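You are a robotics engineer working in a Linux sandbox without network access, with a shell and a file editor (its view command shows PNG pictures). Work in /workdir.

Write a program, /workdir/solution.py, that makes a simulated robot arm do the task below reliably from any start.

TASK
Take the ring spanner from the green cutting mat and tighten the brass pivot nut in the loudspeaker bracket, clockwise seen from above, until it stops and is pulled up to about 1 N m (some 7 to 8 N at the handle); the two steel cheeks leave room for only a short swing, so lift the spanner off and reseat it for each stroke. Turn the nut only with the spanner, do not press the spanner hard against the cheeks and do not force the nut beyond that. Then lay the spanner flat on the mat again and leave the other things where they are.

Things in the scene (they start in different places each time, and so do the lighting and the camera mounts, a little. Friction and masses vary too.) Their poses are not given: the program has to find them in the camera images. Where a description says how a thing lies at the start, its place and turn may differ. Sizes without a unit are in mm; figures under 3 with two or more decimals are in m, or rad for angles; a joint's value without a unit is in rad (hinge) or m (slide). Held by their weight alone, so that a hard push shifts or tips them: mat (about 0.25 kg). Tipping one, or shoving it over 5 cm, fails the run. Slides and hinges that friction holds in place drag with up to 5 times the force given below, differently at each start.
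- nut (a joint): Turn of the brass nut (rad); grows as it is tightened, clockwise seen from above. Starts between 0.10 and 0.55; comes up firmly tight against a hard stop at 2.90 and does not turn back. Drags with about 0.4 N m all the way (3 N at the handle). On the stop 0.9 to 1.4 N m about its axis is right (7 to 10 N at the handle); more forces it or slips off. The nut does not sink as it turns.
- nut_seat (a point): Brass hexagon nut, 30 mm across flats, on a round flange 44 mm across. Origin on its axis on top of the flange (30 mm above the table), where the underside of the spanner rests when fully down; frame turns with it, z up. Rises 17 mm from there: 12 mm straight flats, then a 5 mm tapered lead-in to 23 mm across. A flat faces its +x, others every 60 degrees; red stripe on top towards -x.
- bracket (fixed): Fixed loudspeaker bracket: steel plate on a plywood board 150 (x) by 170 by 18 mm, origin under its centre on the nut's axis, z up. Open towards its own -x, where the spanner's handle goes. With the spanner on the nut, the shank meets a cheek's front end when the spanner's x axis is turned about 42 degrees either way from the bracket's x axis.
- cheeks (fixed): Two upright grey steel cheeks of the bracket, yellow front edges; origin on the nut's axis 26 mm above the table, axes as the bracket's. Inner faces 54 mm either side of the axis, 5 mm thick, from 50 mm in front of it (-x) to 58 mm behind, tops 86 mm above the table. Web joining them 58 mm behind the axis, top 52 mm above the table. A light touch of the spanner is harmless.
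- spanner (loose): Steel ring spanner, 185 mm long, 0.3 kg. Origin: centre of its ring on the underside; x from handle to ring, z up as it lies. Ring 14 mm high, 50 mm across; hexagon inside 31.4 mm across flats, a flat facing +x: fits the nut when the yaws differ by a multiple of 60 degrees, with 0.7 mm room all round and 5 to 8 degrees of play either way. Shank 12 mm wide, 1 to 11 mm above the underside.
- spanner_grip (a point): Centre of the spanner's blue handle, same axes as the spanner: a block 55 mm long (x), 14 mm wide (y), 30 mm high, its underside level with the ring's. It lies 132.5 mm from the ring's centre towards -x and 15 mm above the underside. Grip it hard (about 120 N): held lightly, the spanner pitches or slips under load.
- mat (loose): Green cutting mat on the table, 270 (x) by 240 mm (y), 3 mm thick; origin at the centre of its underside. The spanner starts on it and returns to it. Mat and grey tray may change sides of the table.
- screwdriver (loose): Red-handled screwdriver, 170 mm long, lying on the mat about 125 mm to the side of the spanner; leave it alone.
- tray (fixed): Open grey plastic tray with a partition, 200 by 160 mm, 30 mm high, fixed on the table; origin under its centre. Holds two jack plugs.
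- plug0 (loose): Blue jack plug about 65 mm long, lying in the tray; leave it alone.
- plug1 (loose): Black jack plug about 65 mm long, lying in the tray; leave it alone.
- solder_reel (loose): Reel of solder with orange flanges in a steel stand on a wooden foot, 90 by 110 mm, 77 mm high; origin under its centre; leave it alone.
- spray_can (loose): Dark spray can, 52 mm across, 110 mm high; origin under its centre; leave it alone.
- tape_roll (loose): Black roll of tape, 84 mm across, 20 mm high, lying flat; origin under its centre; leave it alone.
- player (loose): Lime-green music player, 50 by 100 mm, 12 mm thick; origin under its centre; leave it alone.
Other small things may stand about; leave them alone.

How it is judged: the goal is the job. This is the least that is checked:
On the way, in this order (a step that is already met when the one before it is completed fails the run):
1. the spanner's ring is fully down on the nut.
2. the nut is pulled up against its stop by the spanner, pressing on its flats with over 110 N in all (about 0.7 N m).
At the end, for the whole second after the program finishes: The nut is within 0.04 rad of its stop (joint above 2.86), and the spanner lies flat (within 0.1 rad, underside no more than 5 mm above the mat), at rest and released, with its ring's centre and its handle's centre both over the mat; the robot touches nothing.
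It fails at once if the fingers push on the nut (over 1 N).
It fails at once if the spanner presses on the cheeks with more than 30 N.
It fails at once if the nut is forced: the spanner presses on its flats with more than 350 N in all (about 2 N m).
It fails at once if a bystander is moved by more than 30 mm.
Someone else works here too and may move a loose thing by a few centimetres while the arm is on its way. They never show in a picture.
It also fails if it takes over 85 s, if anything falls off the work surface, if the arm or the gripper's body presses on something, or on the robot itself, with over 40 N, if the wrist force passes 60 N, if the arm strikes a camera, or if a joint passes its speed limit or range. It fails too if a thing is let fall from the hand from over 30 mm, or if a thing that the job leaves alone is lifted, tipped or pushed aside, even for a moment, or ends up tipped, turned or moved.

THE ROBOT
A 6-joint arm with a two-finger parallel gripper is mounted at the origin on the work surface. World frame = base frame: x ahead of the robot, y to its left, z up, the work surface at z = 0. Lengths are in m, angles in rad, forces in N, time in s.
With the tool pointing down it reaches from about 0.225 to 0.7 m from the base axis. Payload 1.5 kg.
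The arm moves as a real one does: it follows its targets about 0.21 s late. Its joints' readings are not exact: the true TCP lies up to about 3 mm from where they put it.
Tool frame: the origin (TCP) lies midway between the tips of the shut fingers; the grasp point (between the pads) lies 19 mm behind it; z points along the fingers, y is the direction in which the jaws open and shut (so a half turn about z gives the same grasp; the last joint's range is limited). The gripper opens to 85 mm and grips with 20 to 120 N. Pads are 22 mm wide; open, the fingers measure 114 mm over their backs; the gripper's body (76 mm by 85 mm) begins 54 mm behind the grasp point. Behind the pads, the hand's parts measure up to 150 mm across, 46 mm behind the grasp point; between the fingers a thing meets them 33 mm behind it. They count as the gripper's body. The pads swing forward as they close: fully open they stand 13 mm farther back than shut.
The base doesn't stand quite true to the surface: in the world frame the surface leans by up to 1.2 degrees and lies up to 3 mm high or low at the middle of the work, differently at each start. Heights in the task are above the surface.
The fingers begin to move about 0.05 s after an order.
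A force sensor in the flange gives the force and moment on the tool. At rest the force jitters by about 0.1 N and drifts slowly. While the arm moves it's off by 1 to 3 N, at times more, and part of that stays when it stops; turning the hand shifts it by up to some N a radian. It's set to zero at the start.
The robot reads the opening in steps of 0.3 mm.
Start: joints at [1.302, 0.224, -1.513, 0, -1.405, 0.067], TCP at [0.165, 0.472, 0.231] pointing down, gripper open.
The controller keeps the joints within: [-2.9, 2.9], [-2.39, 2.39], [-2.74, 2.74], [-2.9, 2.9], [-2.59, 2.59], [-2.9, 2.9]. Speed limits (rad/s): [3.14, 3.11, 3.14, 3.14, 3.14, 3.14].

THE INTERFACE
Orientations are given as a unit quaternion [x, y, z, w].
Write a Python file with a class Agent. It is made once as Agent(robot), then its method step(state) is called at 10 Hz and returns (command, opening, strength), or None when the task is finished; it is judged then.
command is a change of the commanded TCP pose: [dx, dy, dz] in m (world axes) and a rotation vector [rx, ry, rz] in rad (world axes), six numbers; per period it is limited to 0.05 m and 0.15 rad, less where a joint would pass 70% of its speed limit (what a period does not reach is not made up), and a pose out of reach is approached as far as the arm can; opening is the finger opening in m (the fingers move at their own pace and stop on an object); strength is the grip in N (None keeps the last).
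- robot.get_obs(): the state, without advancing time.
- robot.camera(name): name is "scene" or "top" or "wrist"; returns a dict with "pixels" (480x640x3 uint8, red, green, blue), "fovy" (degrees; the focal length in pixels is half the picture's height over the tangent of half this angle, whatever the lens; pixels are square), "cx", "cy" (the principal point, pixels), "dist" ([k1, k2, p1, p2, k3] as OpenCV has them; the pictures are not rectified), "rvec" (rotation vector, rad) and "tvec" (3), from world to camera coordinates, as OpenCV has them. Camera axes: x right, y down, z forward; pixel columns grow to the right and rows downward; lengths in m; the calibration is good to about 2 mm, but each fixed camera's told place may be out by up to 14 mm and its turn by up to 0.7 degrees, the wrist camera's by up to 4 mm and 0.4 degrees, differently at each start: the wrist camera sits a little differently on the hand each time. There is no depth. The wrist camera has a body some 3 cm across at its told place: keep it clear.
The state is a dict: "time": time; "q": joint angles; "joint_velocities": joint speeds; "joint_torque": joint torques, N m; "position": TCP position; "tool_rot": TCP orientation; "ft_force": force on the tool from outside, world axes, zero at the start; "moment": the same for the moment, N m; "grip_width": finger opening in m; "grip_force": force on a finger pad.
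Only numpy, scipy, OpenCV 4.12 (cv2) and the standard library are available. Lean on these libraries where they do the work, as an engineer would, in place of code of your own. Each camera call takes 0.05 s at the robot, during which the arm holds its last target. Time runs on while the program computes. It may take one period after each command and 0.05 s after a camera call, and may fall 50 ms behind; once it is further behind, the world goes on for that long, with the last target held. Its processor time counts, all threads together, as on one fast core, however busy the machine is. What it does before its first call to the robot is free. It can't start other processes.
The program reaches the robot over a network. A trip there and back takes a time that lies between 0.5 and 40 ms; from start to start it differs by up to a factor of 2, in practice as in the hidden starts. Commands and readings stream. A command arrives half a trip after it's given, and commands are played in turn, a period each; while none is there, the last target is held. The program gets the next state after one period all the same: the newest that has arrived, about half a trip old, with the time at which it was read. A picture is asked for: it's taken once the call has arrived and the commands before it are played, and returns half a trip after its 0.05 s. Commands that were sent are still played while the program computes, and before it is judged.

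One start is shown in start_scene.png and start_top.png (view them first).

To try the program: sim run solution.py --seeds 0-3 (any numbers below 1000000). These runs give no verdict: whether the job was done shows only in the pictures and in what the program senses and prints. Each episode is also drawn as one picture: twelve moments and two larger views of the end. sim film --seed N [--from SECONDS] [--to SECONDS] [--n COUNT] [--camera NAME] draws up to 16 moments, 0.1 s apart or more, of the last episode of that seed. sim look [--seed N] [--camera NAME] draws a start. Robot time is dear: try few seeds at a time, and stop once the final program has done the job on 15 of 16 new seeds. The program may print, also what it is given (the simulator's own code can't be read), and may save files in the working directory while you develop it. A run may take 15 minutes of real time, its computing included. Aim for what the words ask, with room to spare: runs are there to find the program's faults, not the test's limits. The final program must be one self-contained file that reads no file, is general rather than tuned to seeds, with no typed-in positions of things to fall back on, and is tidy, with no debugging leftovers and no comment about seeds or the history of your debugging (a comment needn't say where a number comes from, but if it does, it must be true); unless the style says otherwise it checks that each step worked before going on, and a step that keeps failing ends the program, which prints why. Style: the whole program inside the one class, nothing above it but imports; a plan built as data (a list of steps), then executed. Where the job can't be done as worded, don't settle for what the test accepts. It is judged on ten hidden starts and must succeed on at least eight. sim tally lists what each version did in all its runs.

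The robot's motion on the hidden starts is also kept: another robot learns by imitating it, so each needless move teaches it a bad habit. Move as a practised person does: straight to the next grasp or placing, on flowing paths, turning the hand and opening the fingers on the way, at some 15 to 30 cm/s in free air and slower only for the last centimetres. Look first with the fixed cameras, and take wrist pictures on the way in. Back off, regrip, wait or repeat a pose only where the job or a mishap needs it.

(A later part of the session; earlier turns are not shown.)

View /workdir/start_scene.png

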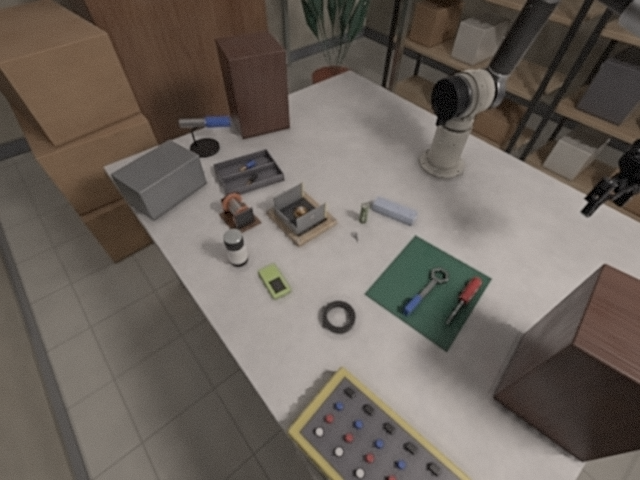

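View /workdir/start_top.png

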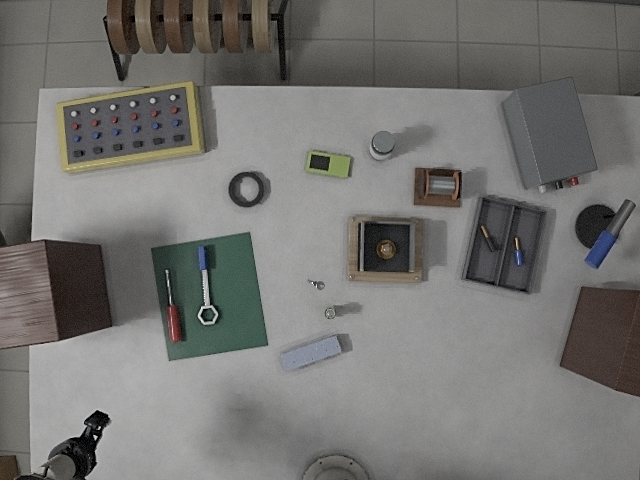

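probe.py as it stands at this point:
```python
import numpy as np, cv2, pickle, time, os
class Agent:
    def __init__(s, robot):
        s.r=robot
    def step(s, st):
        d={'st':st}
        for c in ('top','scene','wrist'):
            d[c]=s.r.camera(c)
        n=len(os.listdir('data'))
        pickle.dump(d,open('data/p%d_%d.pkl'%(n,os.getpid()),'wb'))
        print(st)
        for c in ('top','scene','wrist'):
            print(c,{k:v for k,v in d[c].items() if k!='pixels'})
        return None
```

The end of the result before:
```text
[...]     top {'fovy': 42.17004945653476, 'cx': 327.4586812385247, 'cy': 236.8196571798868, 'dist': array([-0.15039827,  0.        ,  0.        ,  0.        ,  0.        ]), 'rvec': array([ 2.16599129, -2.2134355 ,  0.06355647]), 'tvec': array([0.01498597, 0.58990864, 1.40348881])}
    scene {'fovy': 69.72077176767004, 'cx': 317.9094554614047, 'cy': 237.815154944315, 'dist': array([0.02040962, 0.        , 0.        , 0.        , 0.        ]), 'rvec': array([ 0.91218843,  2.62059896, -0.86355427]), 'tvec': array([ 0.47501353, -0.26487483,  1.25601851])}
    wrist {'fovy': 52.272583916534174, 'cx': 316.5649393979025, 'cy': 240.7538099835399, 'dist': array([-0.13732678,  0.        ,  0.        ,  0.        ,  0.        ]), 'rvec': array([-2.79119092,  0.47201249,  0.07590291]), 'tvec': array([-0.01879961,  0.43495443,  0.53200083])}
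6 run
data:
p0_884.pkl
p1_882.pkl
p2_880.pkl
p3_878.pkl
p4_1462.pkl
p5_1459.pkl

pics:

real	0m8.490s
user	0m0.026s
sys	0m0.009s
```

```bash
cd /workdir; sim run probe.py --seeds 6-15 >/dev/null; cat > mont.py <<'E'
import pickle,glob,cv2,numpy as np
from scipy.spatial.transform import Rotation as R
fs=sorted(glob.glob('data/p*.pkl'),key=lambda f:int(f.split('/p')[1].split('_')[0]))
D=[pickle.load(open(f,'rb')) for f in fs]
for k in range(2):
    ims=[d['top']['pixels'][:,:,::-1] for d in D[k*9:k*9+9]]
    while len(ims)<9: ims.append(D[len(ims)]['wrist']['pixels'][:,:,::-1])
    cv2.imwrite('pics/m%d.png'%k,np.vstack([np.hstack(ims[i*3:i*3+3]) for i in range(3)]))
for d in D[:3]:
  for c in ('top','scene','wrist'):
    Rc=R.from_rotvec(d[c]['rvec']).as_matrix(); C=-Rc.T@d[c]['tvec']
    print(c,C)
    if c=='wrist':
        Rt=R.from_quat(d['st']['tool_rot']).as_matrix()
        print(Rt.T@(C-d['st']['position']),'\n',Rt.T@Rc.T, '\n',Rt)
E
python3 mont.py
```

View /workdir/pics/m0.png

View /workdir/pics/m1.png

```text
top [0.50328918 0.00842437 1.46077527]
scene [0.99784289 0.46353324 0.82662717]
wrist [0.20818344 0.53967716 0.37144651]
[ 0.07822838  0.01871225 -0.14083245] 
 [[ 6.43892163e-04 -9.51391161e-01 -3.07984487e-01]
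 [ 9.99999519e-01  8.40534693e-04 -5.05822308e-04]
 [ 7.40106519e-04 -3.07984013e-01  9.51391244e-01]] 
 [[ 3.29538559e-01  9.44142015e-01 -4.39187504e-04]
 [ 9.44141290e-01 -3.29538850e-01 -1.17045463e-03]
 [-1.24980473e-03 -2.89451259e-05 -9.99999219e-01]]
top [0.49156805 0.00400073 1.45667598]
scene [0.98618827 0.45656965 0.82947155]
wrist [0.20820418 0.53967382 0.37144438]
[ 0.07823181  0.01871868 -0.14083086] 
 [[ 6.40982947e-04 -9.51387682e-01 -3.07995241e-01]
 [ 9.99999521e-01  8.37774722e-04 -5.06715332e-04]
 [ 7.40113352e-04 -3.07994768e-01  9.51387763e-01]] 
 [[ 3.29551125e-01  9.44137634e-01 -4.29160141e-04]
 [ 9.44136920e-01 -3.29551403e-01 -1.16159206e-03]
 [-1.23813311e-03 -2.23819627e-05 -9.99999233e-01]]
top [0.51397488 0.01715819 1.44869874]
scene [1.00335818 0.4441406  0.78826244]
wrist [0.20817905 0.53968017 0.37144665]
[ 0.07823297  0.0187121  -0.14083107] 
 [[ 6.47031434e-04 -9.51390058e-01 -3.07987887e-01]
 [ 9.99999512e-01  8.45451103e-04 -5.10807931e-04]
 [ 7.46366286e-04 -3.07987406e-01  9.51390141e-01]] 
 [[ 3.29525271e-01  9.44146654e-01 -4.38426482e-04]
 [ 9.44145930e-01 -3.29525562e-01 -1.16892389e-03]
 [-1.24810831e-03 -2.87486170e-05 -9.99999221e-01]]
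```

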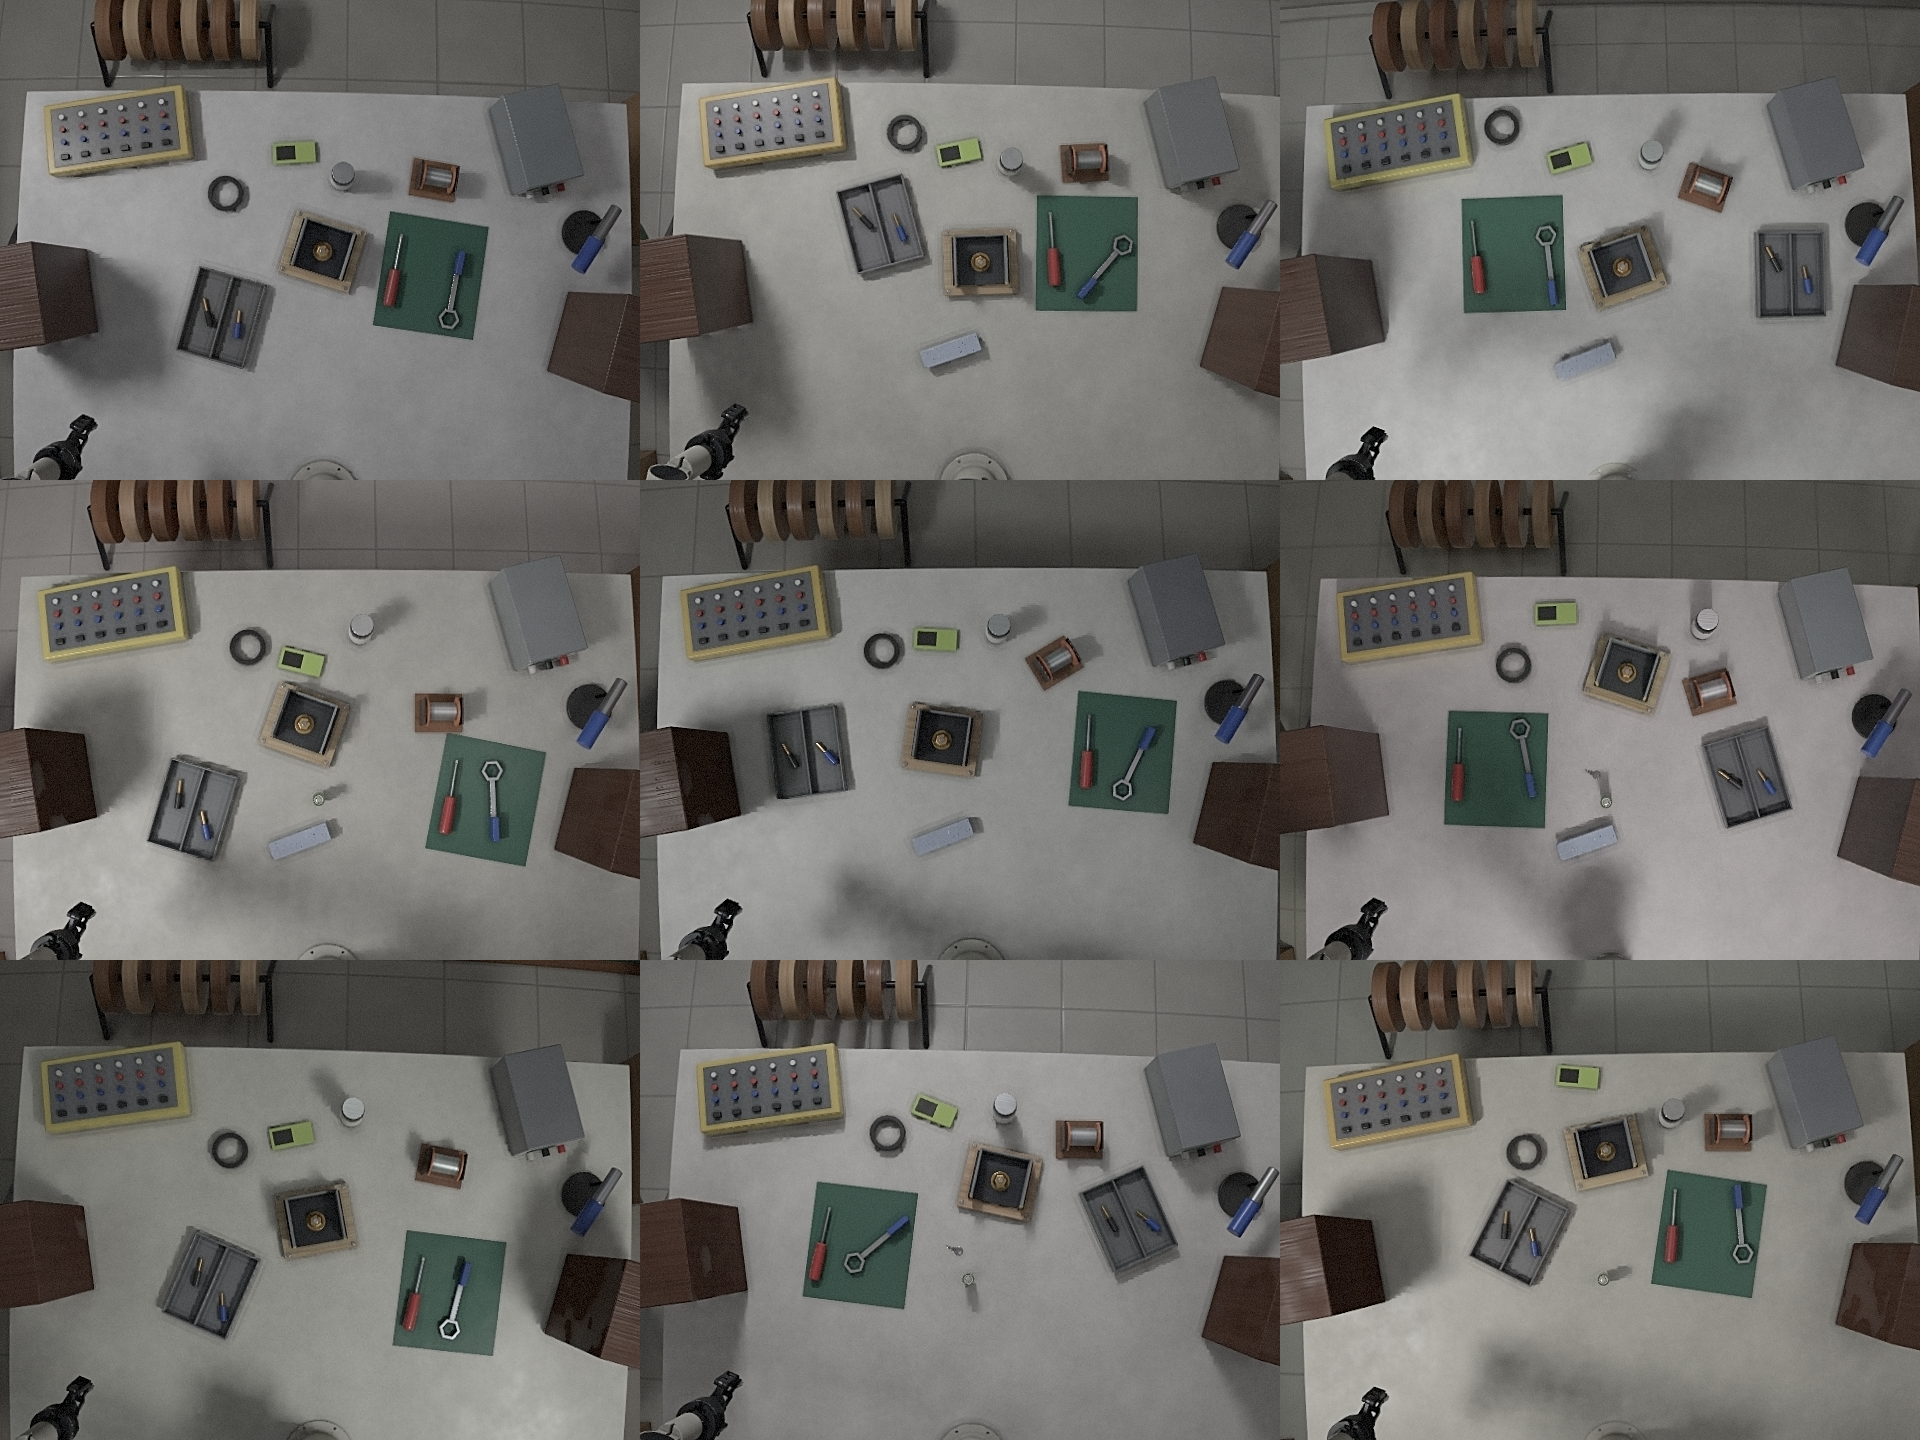

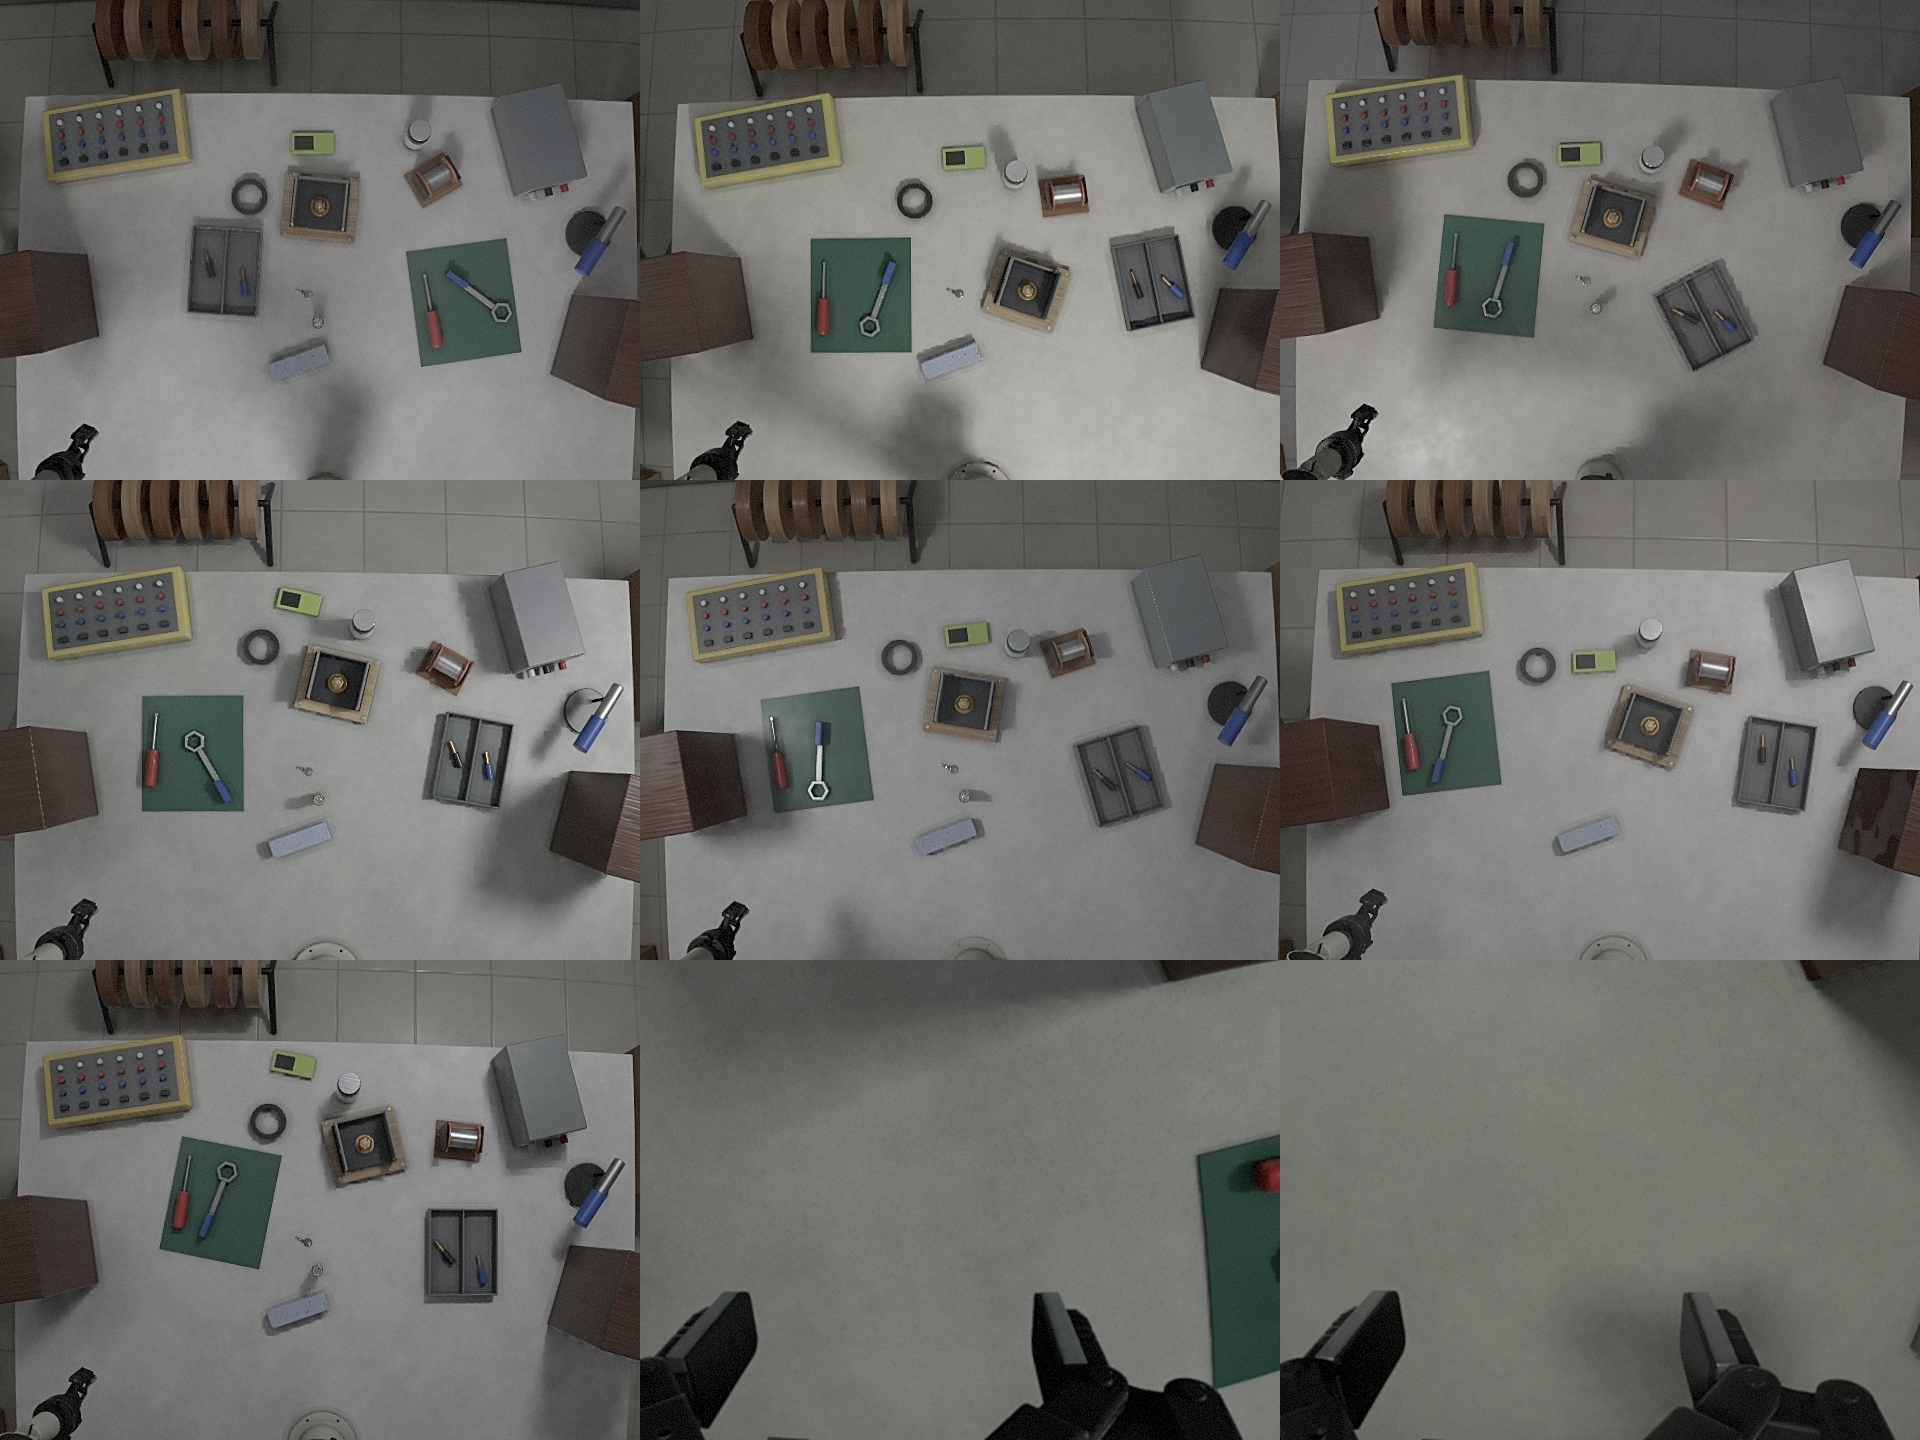

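```bash
cd /workdir; cat > top_dev.py <<'E'
import pickle,glob,cv2,numpy as np,time
from scipy.spatial.transform import Rotation as R
fs=sorted(glob.glob('data/p*.pkl'),key=lambda f:int(f.split('/p')[1].split('_')[0]))
D=[pickle.load(open(f,'rb')) for f in fs]
def K(c):
    f=240/np.tan(np.radians(c['fovy'])/2); return np.array([[f,0,c['cx']],[0,f,c['cy']],[0,0,1]])
def ortho(c,cen,half,res,z):
    u=np.arange(-half,half,res); X,Y=np.meshgrid(cen[0]+u,cen[1]+u,indexing='ij')
    P=np.stack([X,Y,0*X+z],-1).reshape(-1,3)@R.from_rotvec(c['rvec']).as_matrix().T+c['tvec']
    p=P[:,:2]/P[:,2:]; p=p*(1+c['dist'][0]*(p**2).sum(1,keepdims=True)); k=K(c)
    m=(p*k[0,0]+k[:2,2]).reshape(len(u),len(u),2).astype(np.float32)
    return cv2.remap(c['pixels'],m,None,cv2.INTER_CUBIC)
if __name__=='__main__':
  out=[]
  for d in D:
    o=ortho(d['top'],(0.5,0),0.45,0.002,0.03).astype(np.float32)
    r,g,b=o.transpose(2,0,1); w=(r-b)/(r+g+b+30)
    u=np.arange(-25,26)*2; rr=np.hypot(*np.meshgrid(u,u)); a=(rr<18)*1.; an=((rr>28)&(rr<44))*1.
    s=cv2.filter2D(w,-1,a/a.sum())-2*cv2.filter2D(abs(w),-1,an/an.sum())
    i=np.unravel_index(s.argmax(),s.shape); c=np.array([0.05,-0.45])+np.array(i)*0.002
    s2=s.copy(); cv2.circle(s2,i[::-1],15,-1,-1)
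    print(c,s.max(),s2.max())
    out.append(ortho(d['top'],c,0.12,0.0006,0.03)[::-1,::-1,::-1][:400,:400])
  cv2.imwrite('pics/a.png',np.vstack([np.hstack(out[i*4:i*4+4]) for i in range(4)]))
E
python3 top_dev.py
```

View /workdir/pics/a.png

```text
[0.58  0.014] 0.08527545 0.07595011
[ 0.524 -0.014] 0.11483505 0.06565715
[ 0.524 -0.006] 0.09906073 0.08012164
[0.592 0.054] 0.1152272 0.07259218
[0.54  0.062] 0.1120106 0.065215304
[ 0.702 -0.022] 0.1287199 0.08387237
[0.544 0.014] 0.116304636 0.084411904
[ 0.638 -0.052] 0.10794602 0.09075248
[0.722 0.012] 0.10921984 0.057646886
[0.674 0.012] 0.09703771 0.053977564
[ 0.464 -0.116] 0.11927756 0.07180511
[ 0.62 -0.01] 0.123352244 0.070407405
[ 0.68  -0.012] 0.10704343 0.082671486
[0.64  0.028] 0.095599145 0.056213144
[ 0.57  -0.068] 0.11712026 0.047232006
[ 0.702 -0.072] 0.12609881 0.08473344
```

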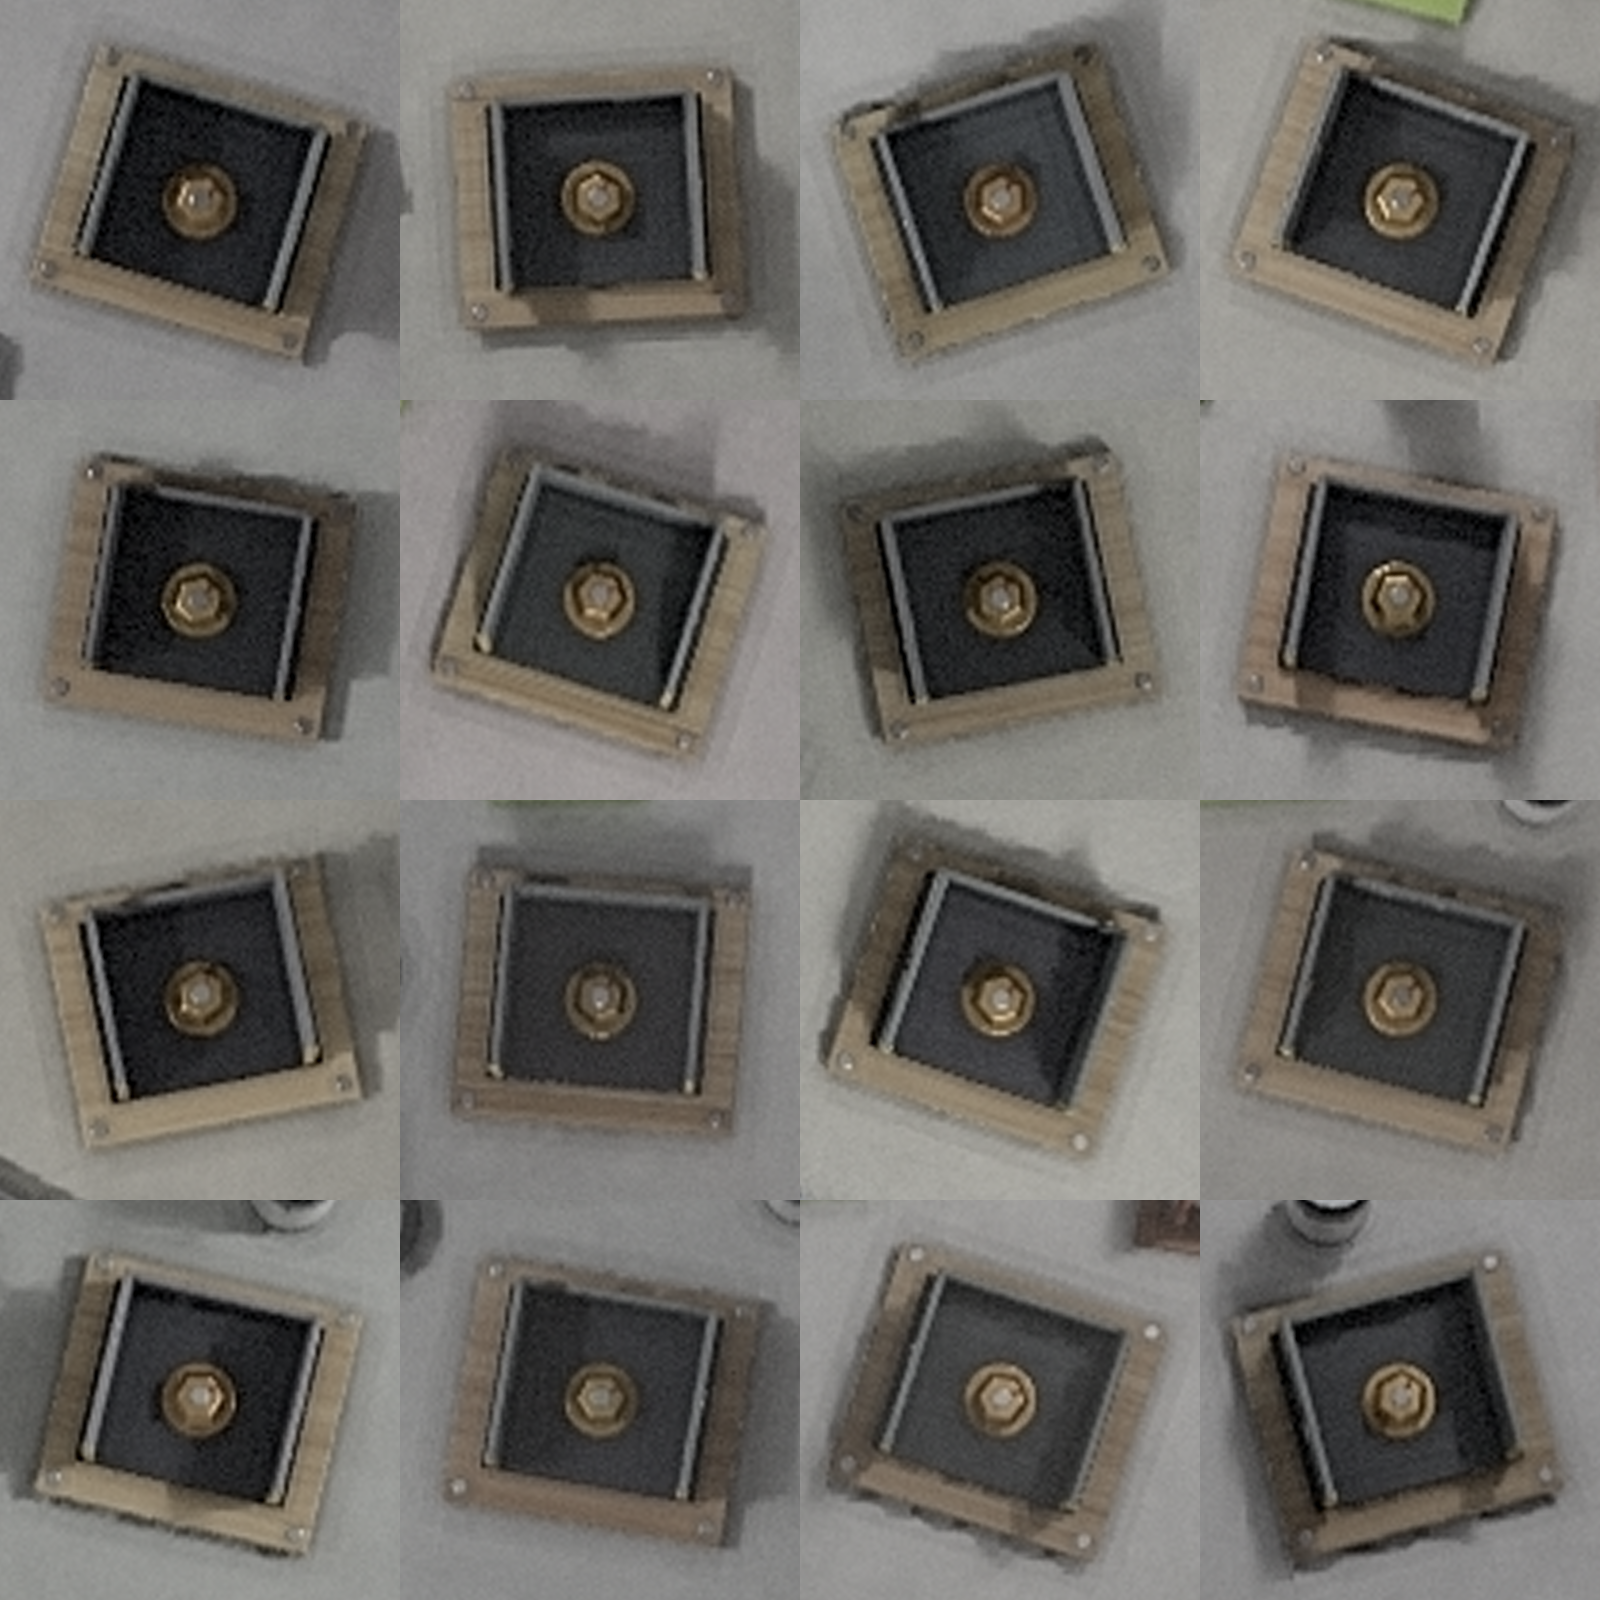

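```bash
cd /workdir; mkdir -p ex; cat > explore.py <<'E'
import numpy as np, cv2, pickle, os
from scipy.spatial.transform import Rotation as R
def ortho(c,cen,half,res,z):
    f=240/np.tan(np.radians(c['fovy'])/2)
    u=np.arange(-half,half,res); X,Y=np.meshgrid(cen[0]+u,cen[1]+u,indexing='ij')
    P=np.stack([X,Y,0*X+z],-1).reshape(-1,3)@R.from_rotvec(c['rvec']).as_matrix().T+c['tvec']
    p=P[:,:2]/P[:,2:]; p=p*(1+c['dist'][0]*np.minimum((p**2).sum(1,keepdims=True),1))
    m=(p*f+[c['cx'],c['cy']]).reshape(len(u),len(u),2).astype(np.float32)
    return cv2.remap(c['pixels'],m,None,cv2.INTER_LINEAR).astype(np.float32)
class Agent:
    def __init__(s,robot):
        s.r=robot; s.g=s.run(); s.log=[]; s.pics=[]; s.open=0.05
    def step(s,st):
        s.st=st; s.log.append((st,getattr(s,'p',None)))
        return next(s.g,None)
    def pic(s,n,tag):
        c=s.r.camera(n); s.pics.append((tag,n,c,s.st,s.r.get_obs())); return c
    def go(s,p,yaw,v=0.25,wait=5,shots=()):
        p=np.array(p); n=int(max(np.linalg.norm(p-s.p)/v,abs(yaw-s.yaw)/0.9)*10*1.1)+3
        w=np.diff((1-np.cos(np.linspace(0,np.pi,n+1)))/2); d=np.r_[p-s.p,0,0,yaw-s.yaw]
        for i,k in enumerate(w):
            s.p=s.p+d[:3]*k
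            yield d*k,s.open,120
            if i-n in shots: s.pic('wrist','mov')
        s.yaw=yaw
        for i in range(wait): yield np.zeros(6),s.open,120
    def spanner(s,c,cen,half):
        o=ortho(c,cen,half,0.002,0.03); r,g,b=o.transpose(2,0,1)
        green=((g-r)>0.1*(g+r)+2)&(b>0.95*r)&(g>b)
        n,l,stt,_=cv2.connectedComponentsWithStats(green.astype(np.uint8)); k=1+stt[1:,4].argmax()
        hull=cv2.fillConvexPoly(np.zeros(l.shape,np.uint8),cv2.convexHull(cv2.findNonZero((l==k).astype(np.uint8))),1)
        blue=(b>1.2*g)&(b>1.4*r)&(b>30)&(hull>0)
        n,l,stt,cc=cv2.connectedComponentsWithStats(blue.astype(np.uint8)); k=1+stt[1:,4].argmax(); h=cc[k][::-1]
        ng=cv2.blur((~green&(hull>0)).astype(np.float32),(5,5))
        a=np.radians(np.arange(-180,180,1.)); t=np.arange(15,55)
        i=np.clip(h[0]+np.cos(a)[:,None]*t,0,len(o)-1).astype(int); j=np.clip(h[1]+np.sin(a)[:,None]*t,0,len(o)-1).astype(int)
        return np.array(cen)-half+h*0.002,a[ng[i,j].sum(1).argmax()]
    def run(s):
        s.p=s.st['position'].copy(); M=R.from_quat(s.st['tool_rot']).as_matrix(); s.yaw=np.arctan2(M[1,0],M[0,0])
        c=s.pic('top','start'); s.pic('wrist','start')
        r,g,b=ortho(c,(0.5,0),0.45,0.002,0.03).transpose(2,0,1); w=(r-b)/(r+g+b+30)
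        u=np.arange(-25,26)*2; rr=np.hypot(*np.meshgrid(u,u)); a=(rr<18)*1.; an=((rr>28)&(rr<44))*1.
        sc=cv2.filter2D(w,-1,a/a.sum())-2*cv2.filter2D(abs(w),-1,an/an.sum())
        nut=np.array([0.05,-0.45])+np.array(np.unravel_index(sc.argmax(),sc.shape))*0.002
        h,yaw=s.spanner(c,(0.5,0),0.48); print(nut,h,yaw)
        q1=np.arctan2(h[1],h[0]); yaw=q1+(yaw-q1+np.pi)%(2*np.pi)-np.pi
        e=np.array([np.cos(yaw),np.sin(yaw)]); n=np.array([-e[1],e[0]])
        yield from s.go([*(h+0.06*e),0.17],yaw,shots=(-6,-3,-1)); c=s.pic('wrist','over')
        h,y2=s.spanner(c,h,0.2); print(h,y2); yaw+=(y2-yaw+np.pi)%(2*np.pi)-np.pi
        yield from s.go([*h,0.09],yaw); s.pic('wrist','mid')
        yield from s.go([*h,0.018],yaw); s.pic('wrist','low')
        s.open=0
        for i in range(10): yield np.zeros(6),0,120
        s.pic('wrist','grip')
        yield from s.go([*h,0.16],yaw); s.pic('wrist','lift')
        yield from s.go([*(nut-[0.07,0.06]),0.16],0,shots=(-5,-3,-1)); s.pic('wrist','nutR')
        yield from s.go([*(nut-[0.07,-0.07]),0.15],0); s.pic('wrist','nutL')
        yield from s.go([*(nut-[0.1325,0]),0.10],0); s.pic('wrist','hover'); s.pic('top','hover'); s.pic('scene','hover')
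        pickle.dump((s.log,s.pics),open('ex/e_%d_%d.pkl'%(nut[0]*1000,abs(nut[1])*1000),'wb'))
E
sim run explore.py --seeds 1-3; ls ex pics
cat > show.py <<'E'
import pickle,sys,cv2,numpy as np
log,pics=pickle.load(open(sys.argv[1],'rb'))[:2]
ims=[]
for tag,n,c,*_ in pics:
    im=c['pixels'][:,:,::-1].copy(); cv2.putText(im,str(tag),(5,20),0,0.7,(0,255,255),2); ims.append(im)
ims=ims[int(sys.argv[2]):][:12]
while len(ims)%3: ims.append(ims[0]*0)
cv2.imwrite('pics/a.png',np.vstack([np.hstack(ims[i:i+3]) for i in range(0,len(ims),3)]))
E
python3 show.py $(ls ex/*|head -1) 4
```

View /workdir/pics/a.png

```text
seed 1: ran (14.2 s, 0.08 s of it while the program computed)
  peaks (forces smoothed over 0.04 s; joint_speed as a share of its limit): {'wrist_N': 25.0, 'joint_speed': 0.21}
  printed:
    [ 0.524 -0.006] [0.46946245 0.15365217] 0.08726646259971647
    [0.47953757 0.13369912] 0.12217304763960307
seed 2: ran (20.92 s, 0.07 s of it while the program computed)
  peaks (forces smoothed over 0.04 s; joint_speed as a share of its limit): {'wrist_N': 19.15, 'joint_speed': 0.33}
  printed:
    [0.58  0.014] [ 0.55615528 -0.30420497] 2.91469985083053
    [ 0.54021485 -0.30822199] 2.9321531433504737
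seed 3: ran (15.86 s, 0.07 s of it while the program computed)
  peaks (forces smoothed over 0.04 s; joint_speed as a share of its limit): {'wrist_N': 26.47, 'joint_speed': 0.3}
  printed:
    [ 0.524 -0.014] [ 0.47035636 -0.25947636] -0.6457718232379019
    [ 0.47052    -0.25369455] -0.6806784082777885
seed 1 drawn, picture: /workdir/pics/film_19_1.png
seed 2 drawn, picture: /workdir/pics/film_19_2.png
seed 3 drawn, picture: /workdir/pics/film_19_3.png
3 run
ex:
e_524_14.pkl
e_524_6.pkl
e_580_14.pkl

pics:
a.png
film_19_1.png
film_19_2.png
film_19_3.png
m0.png
m1.png
```

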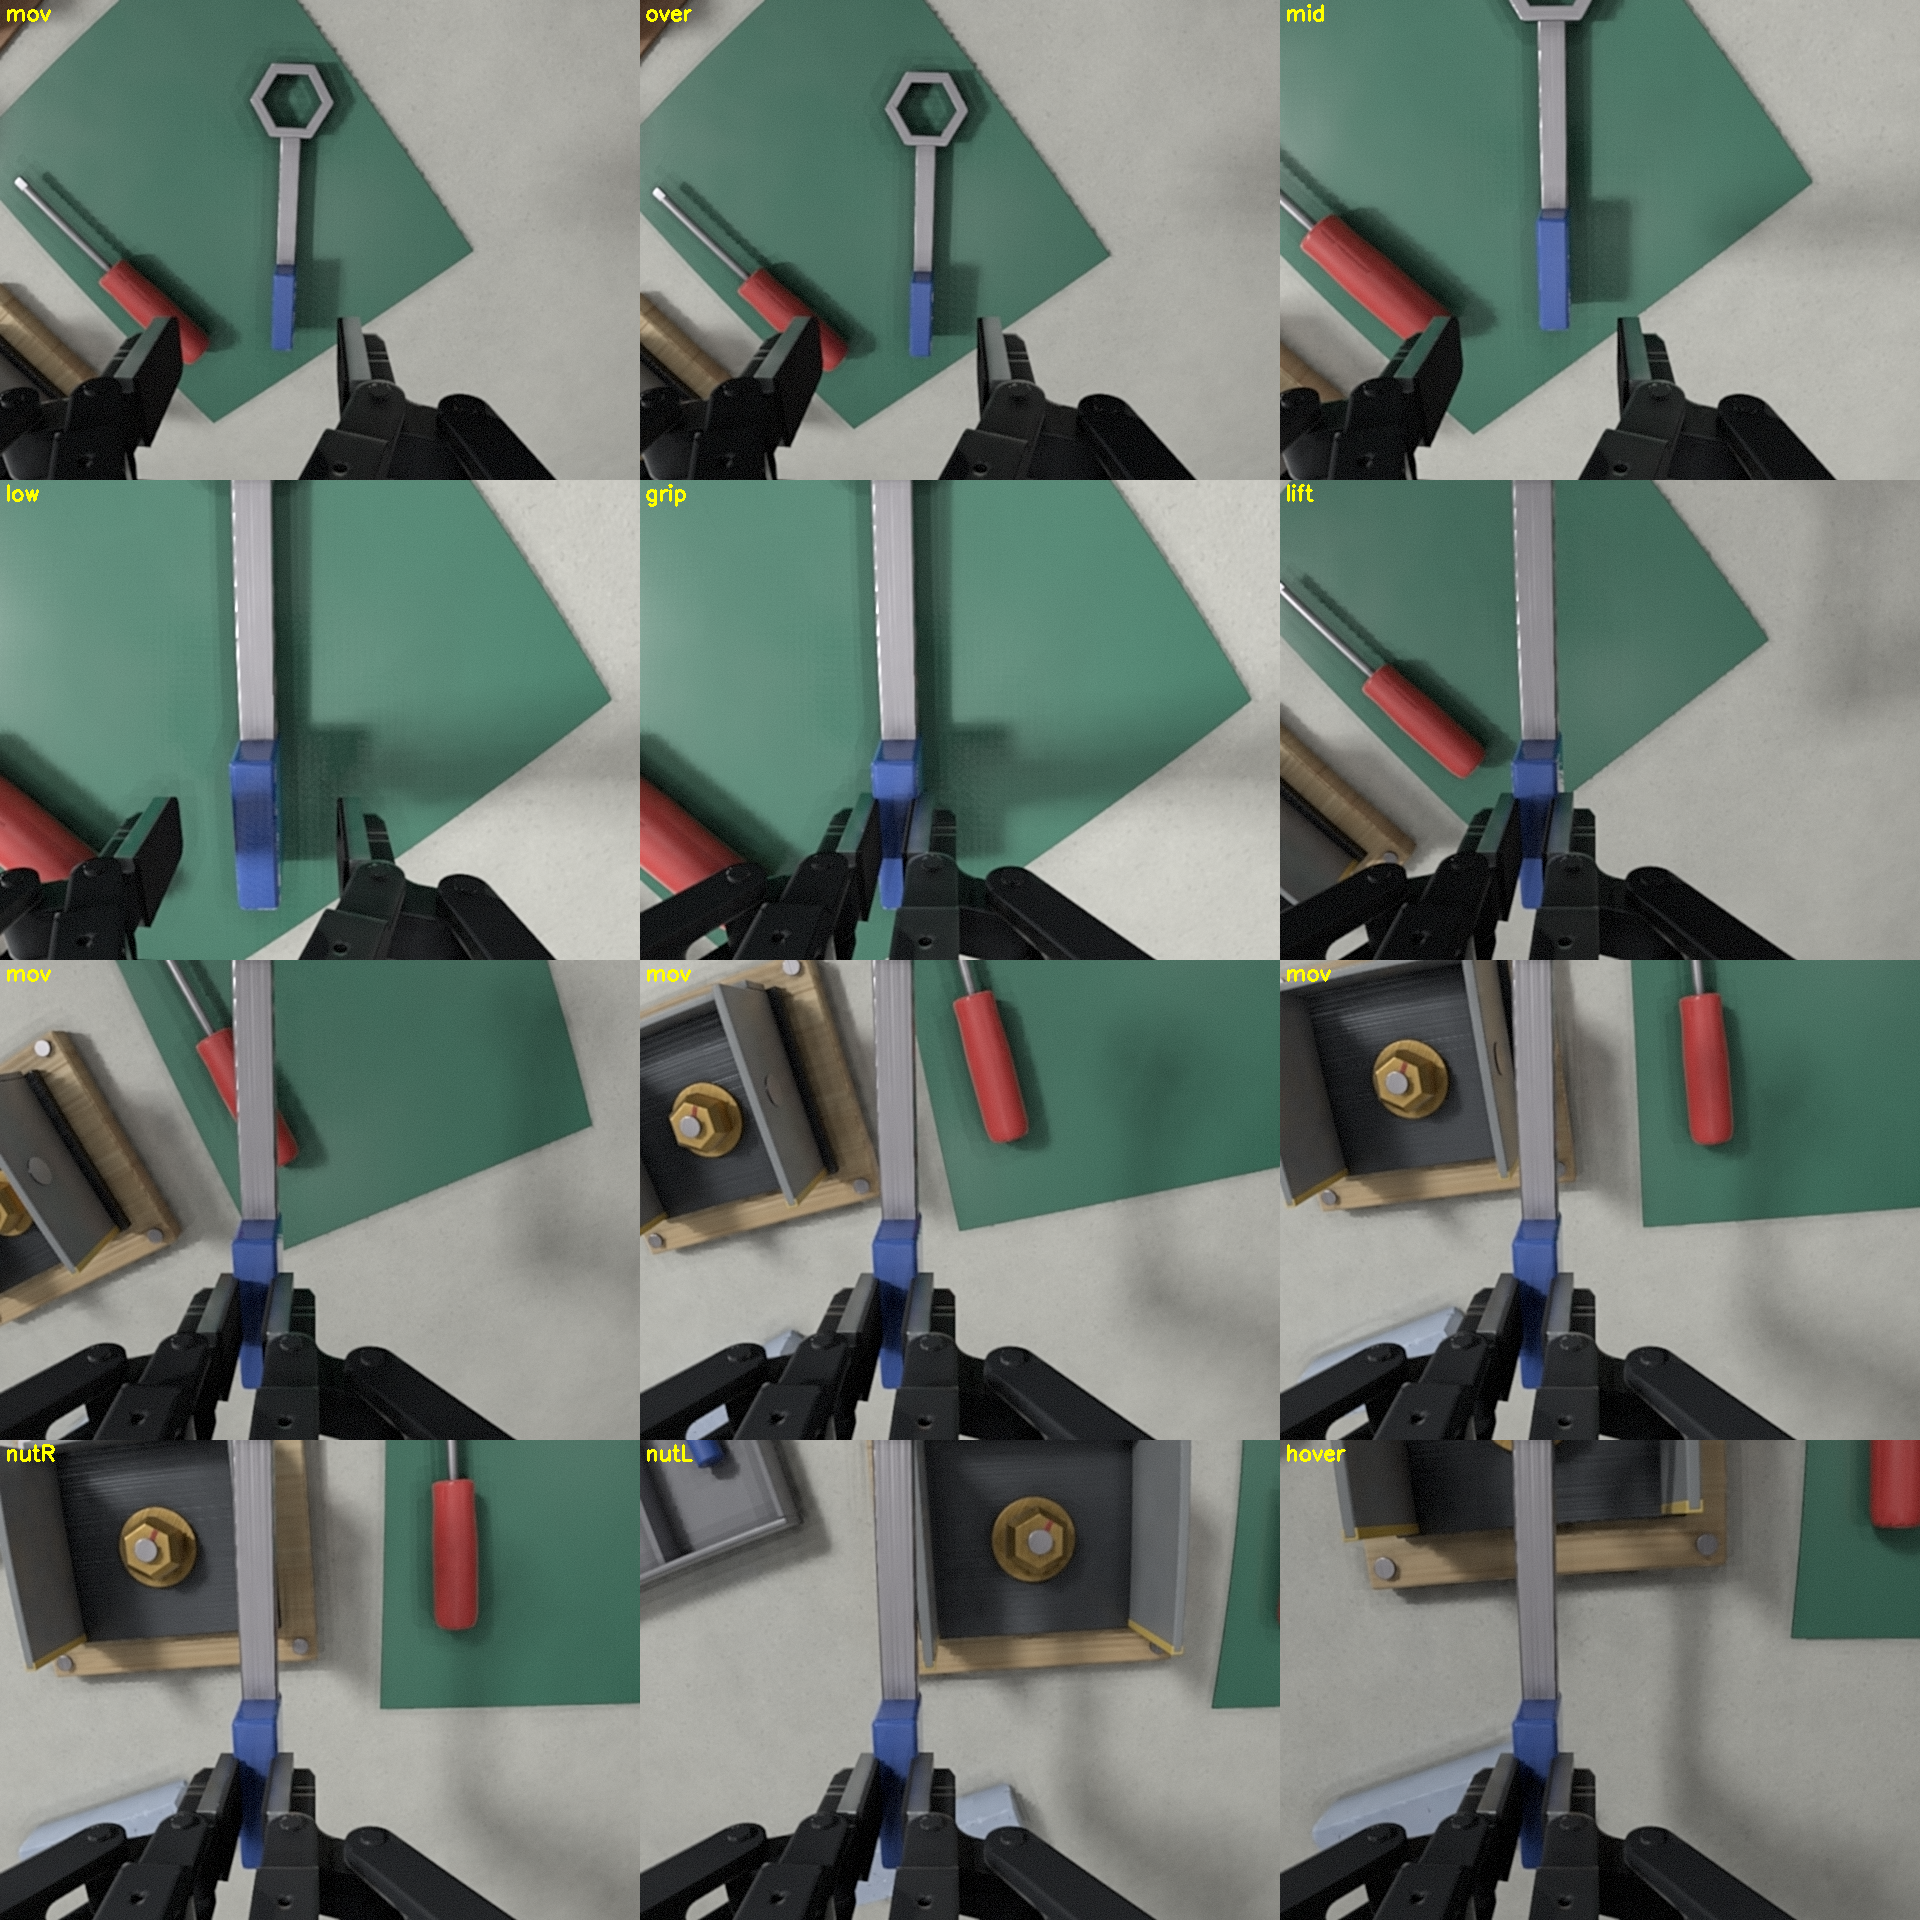

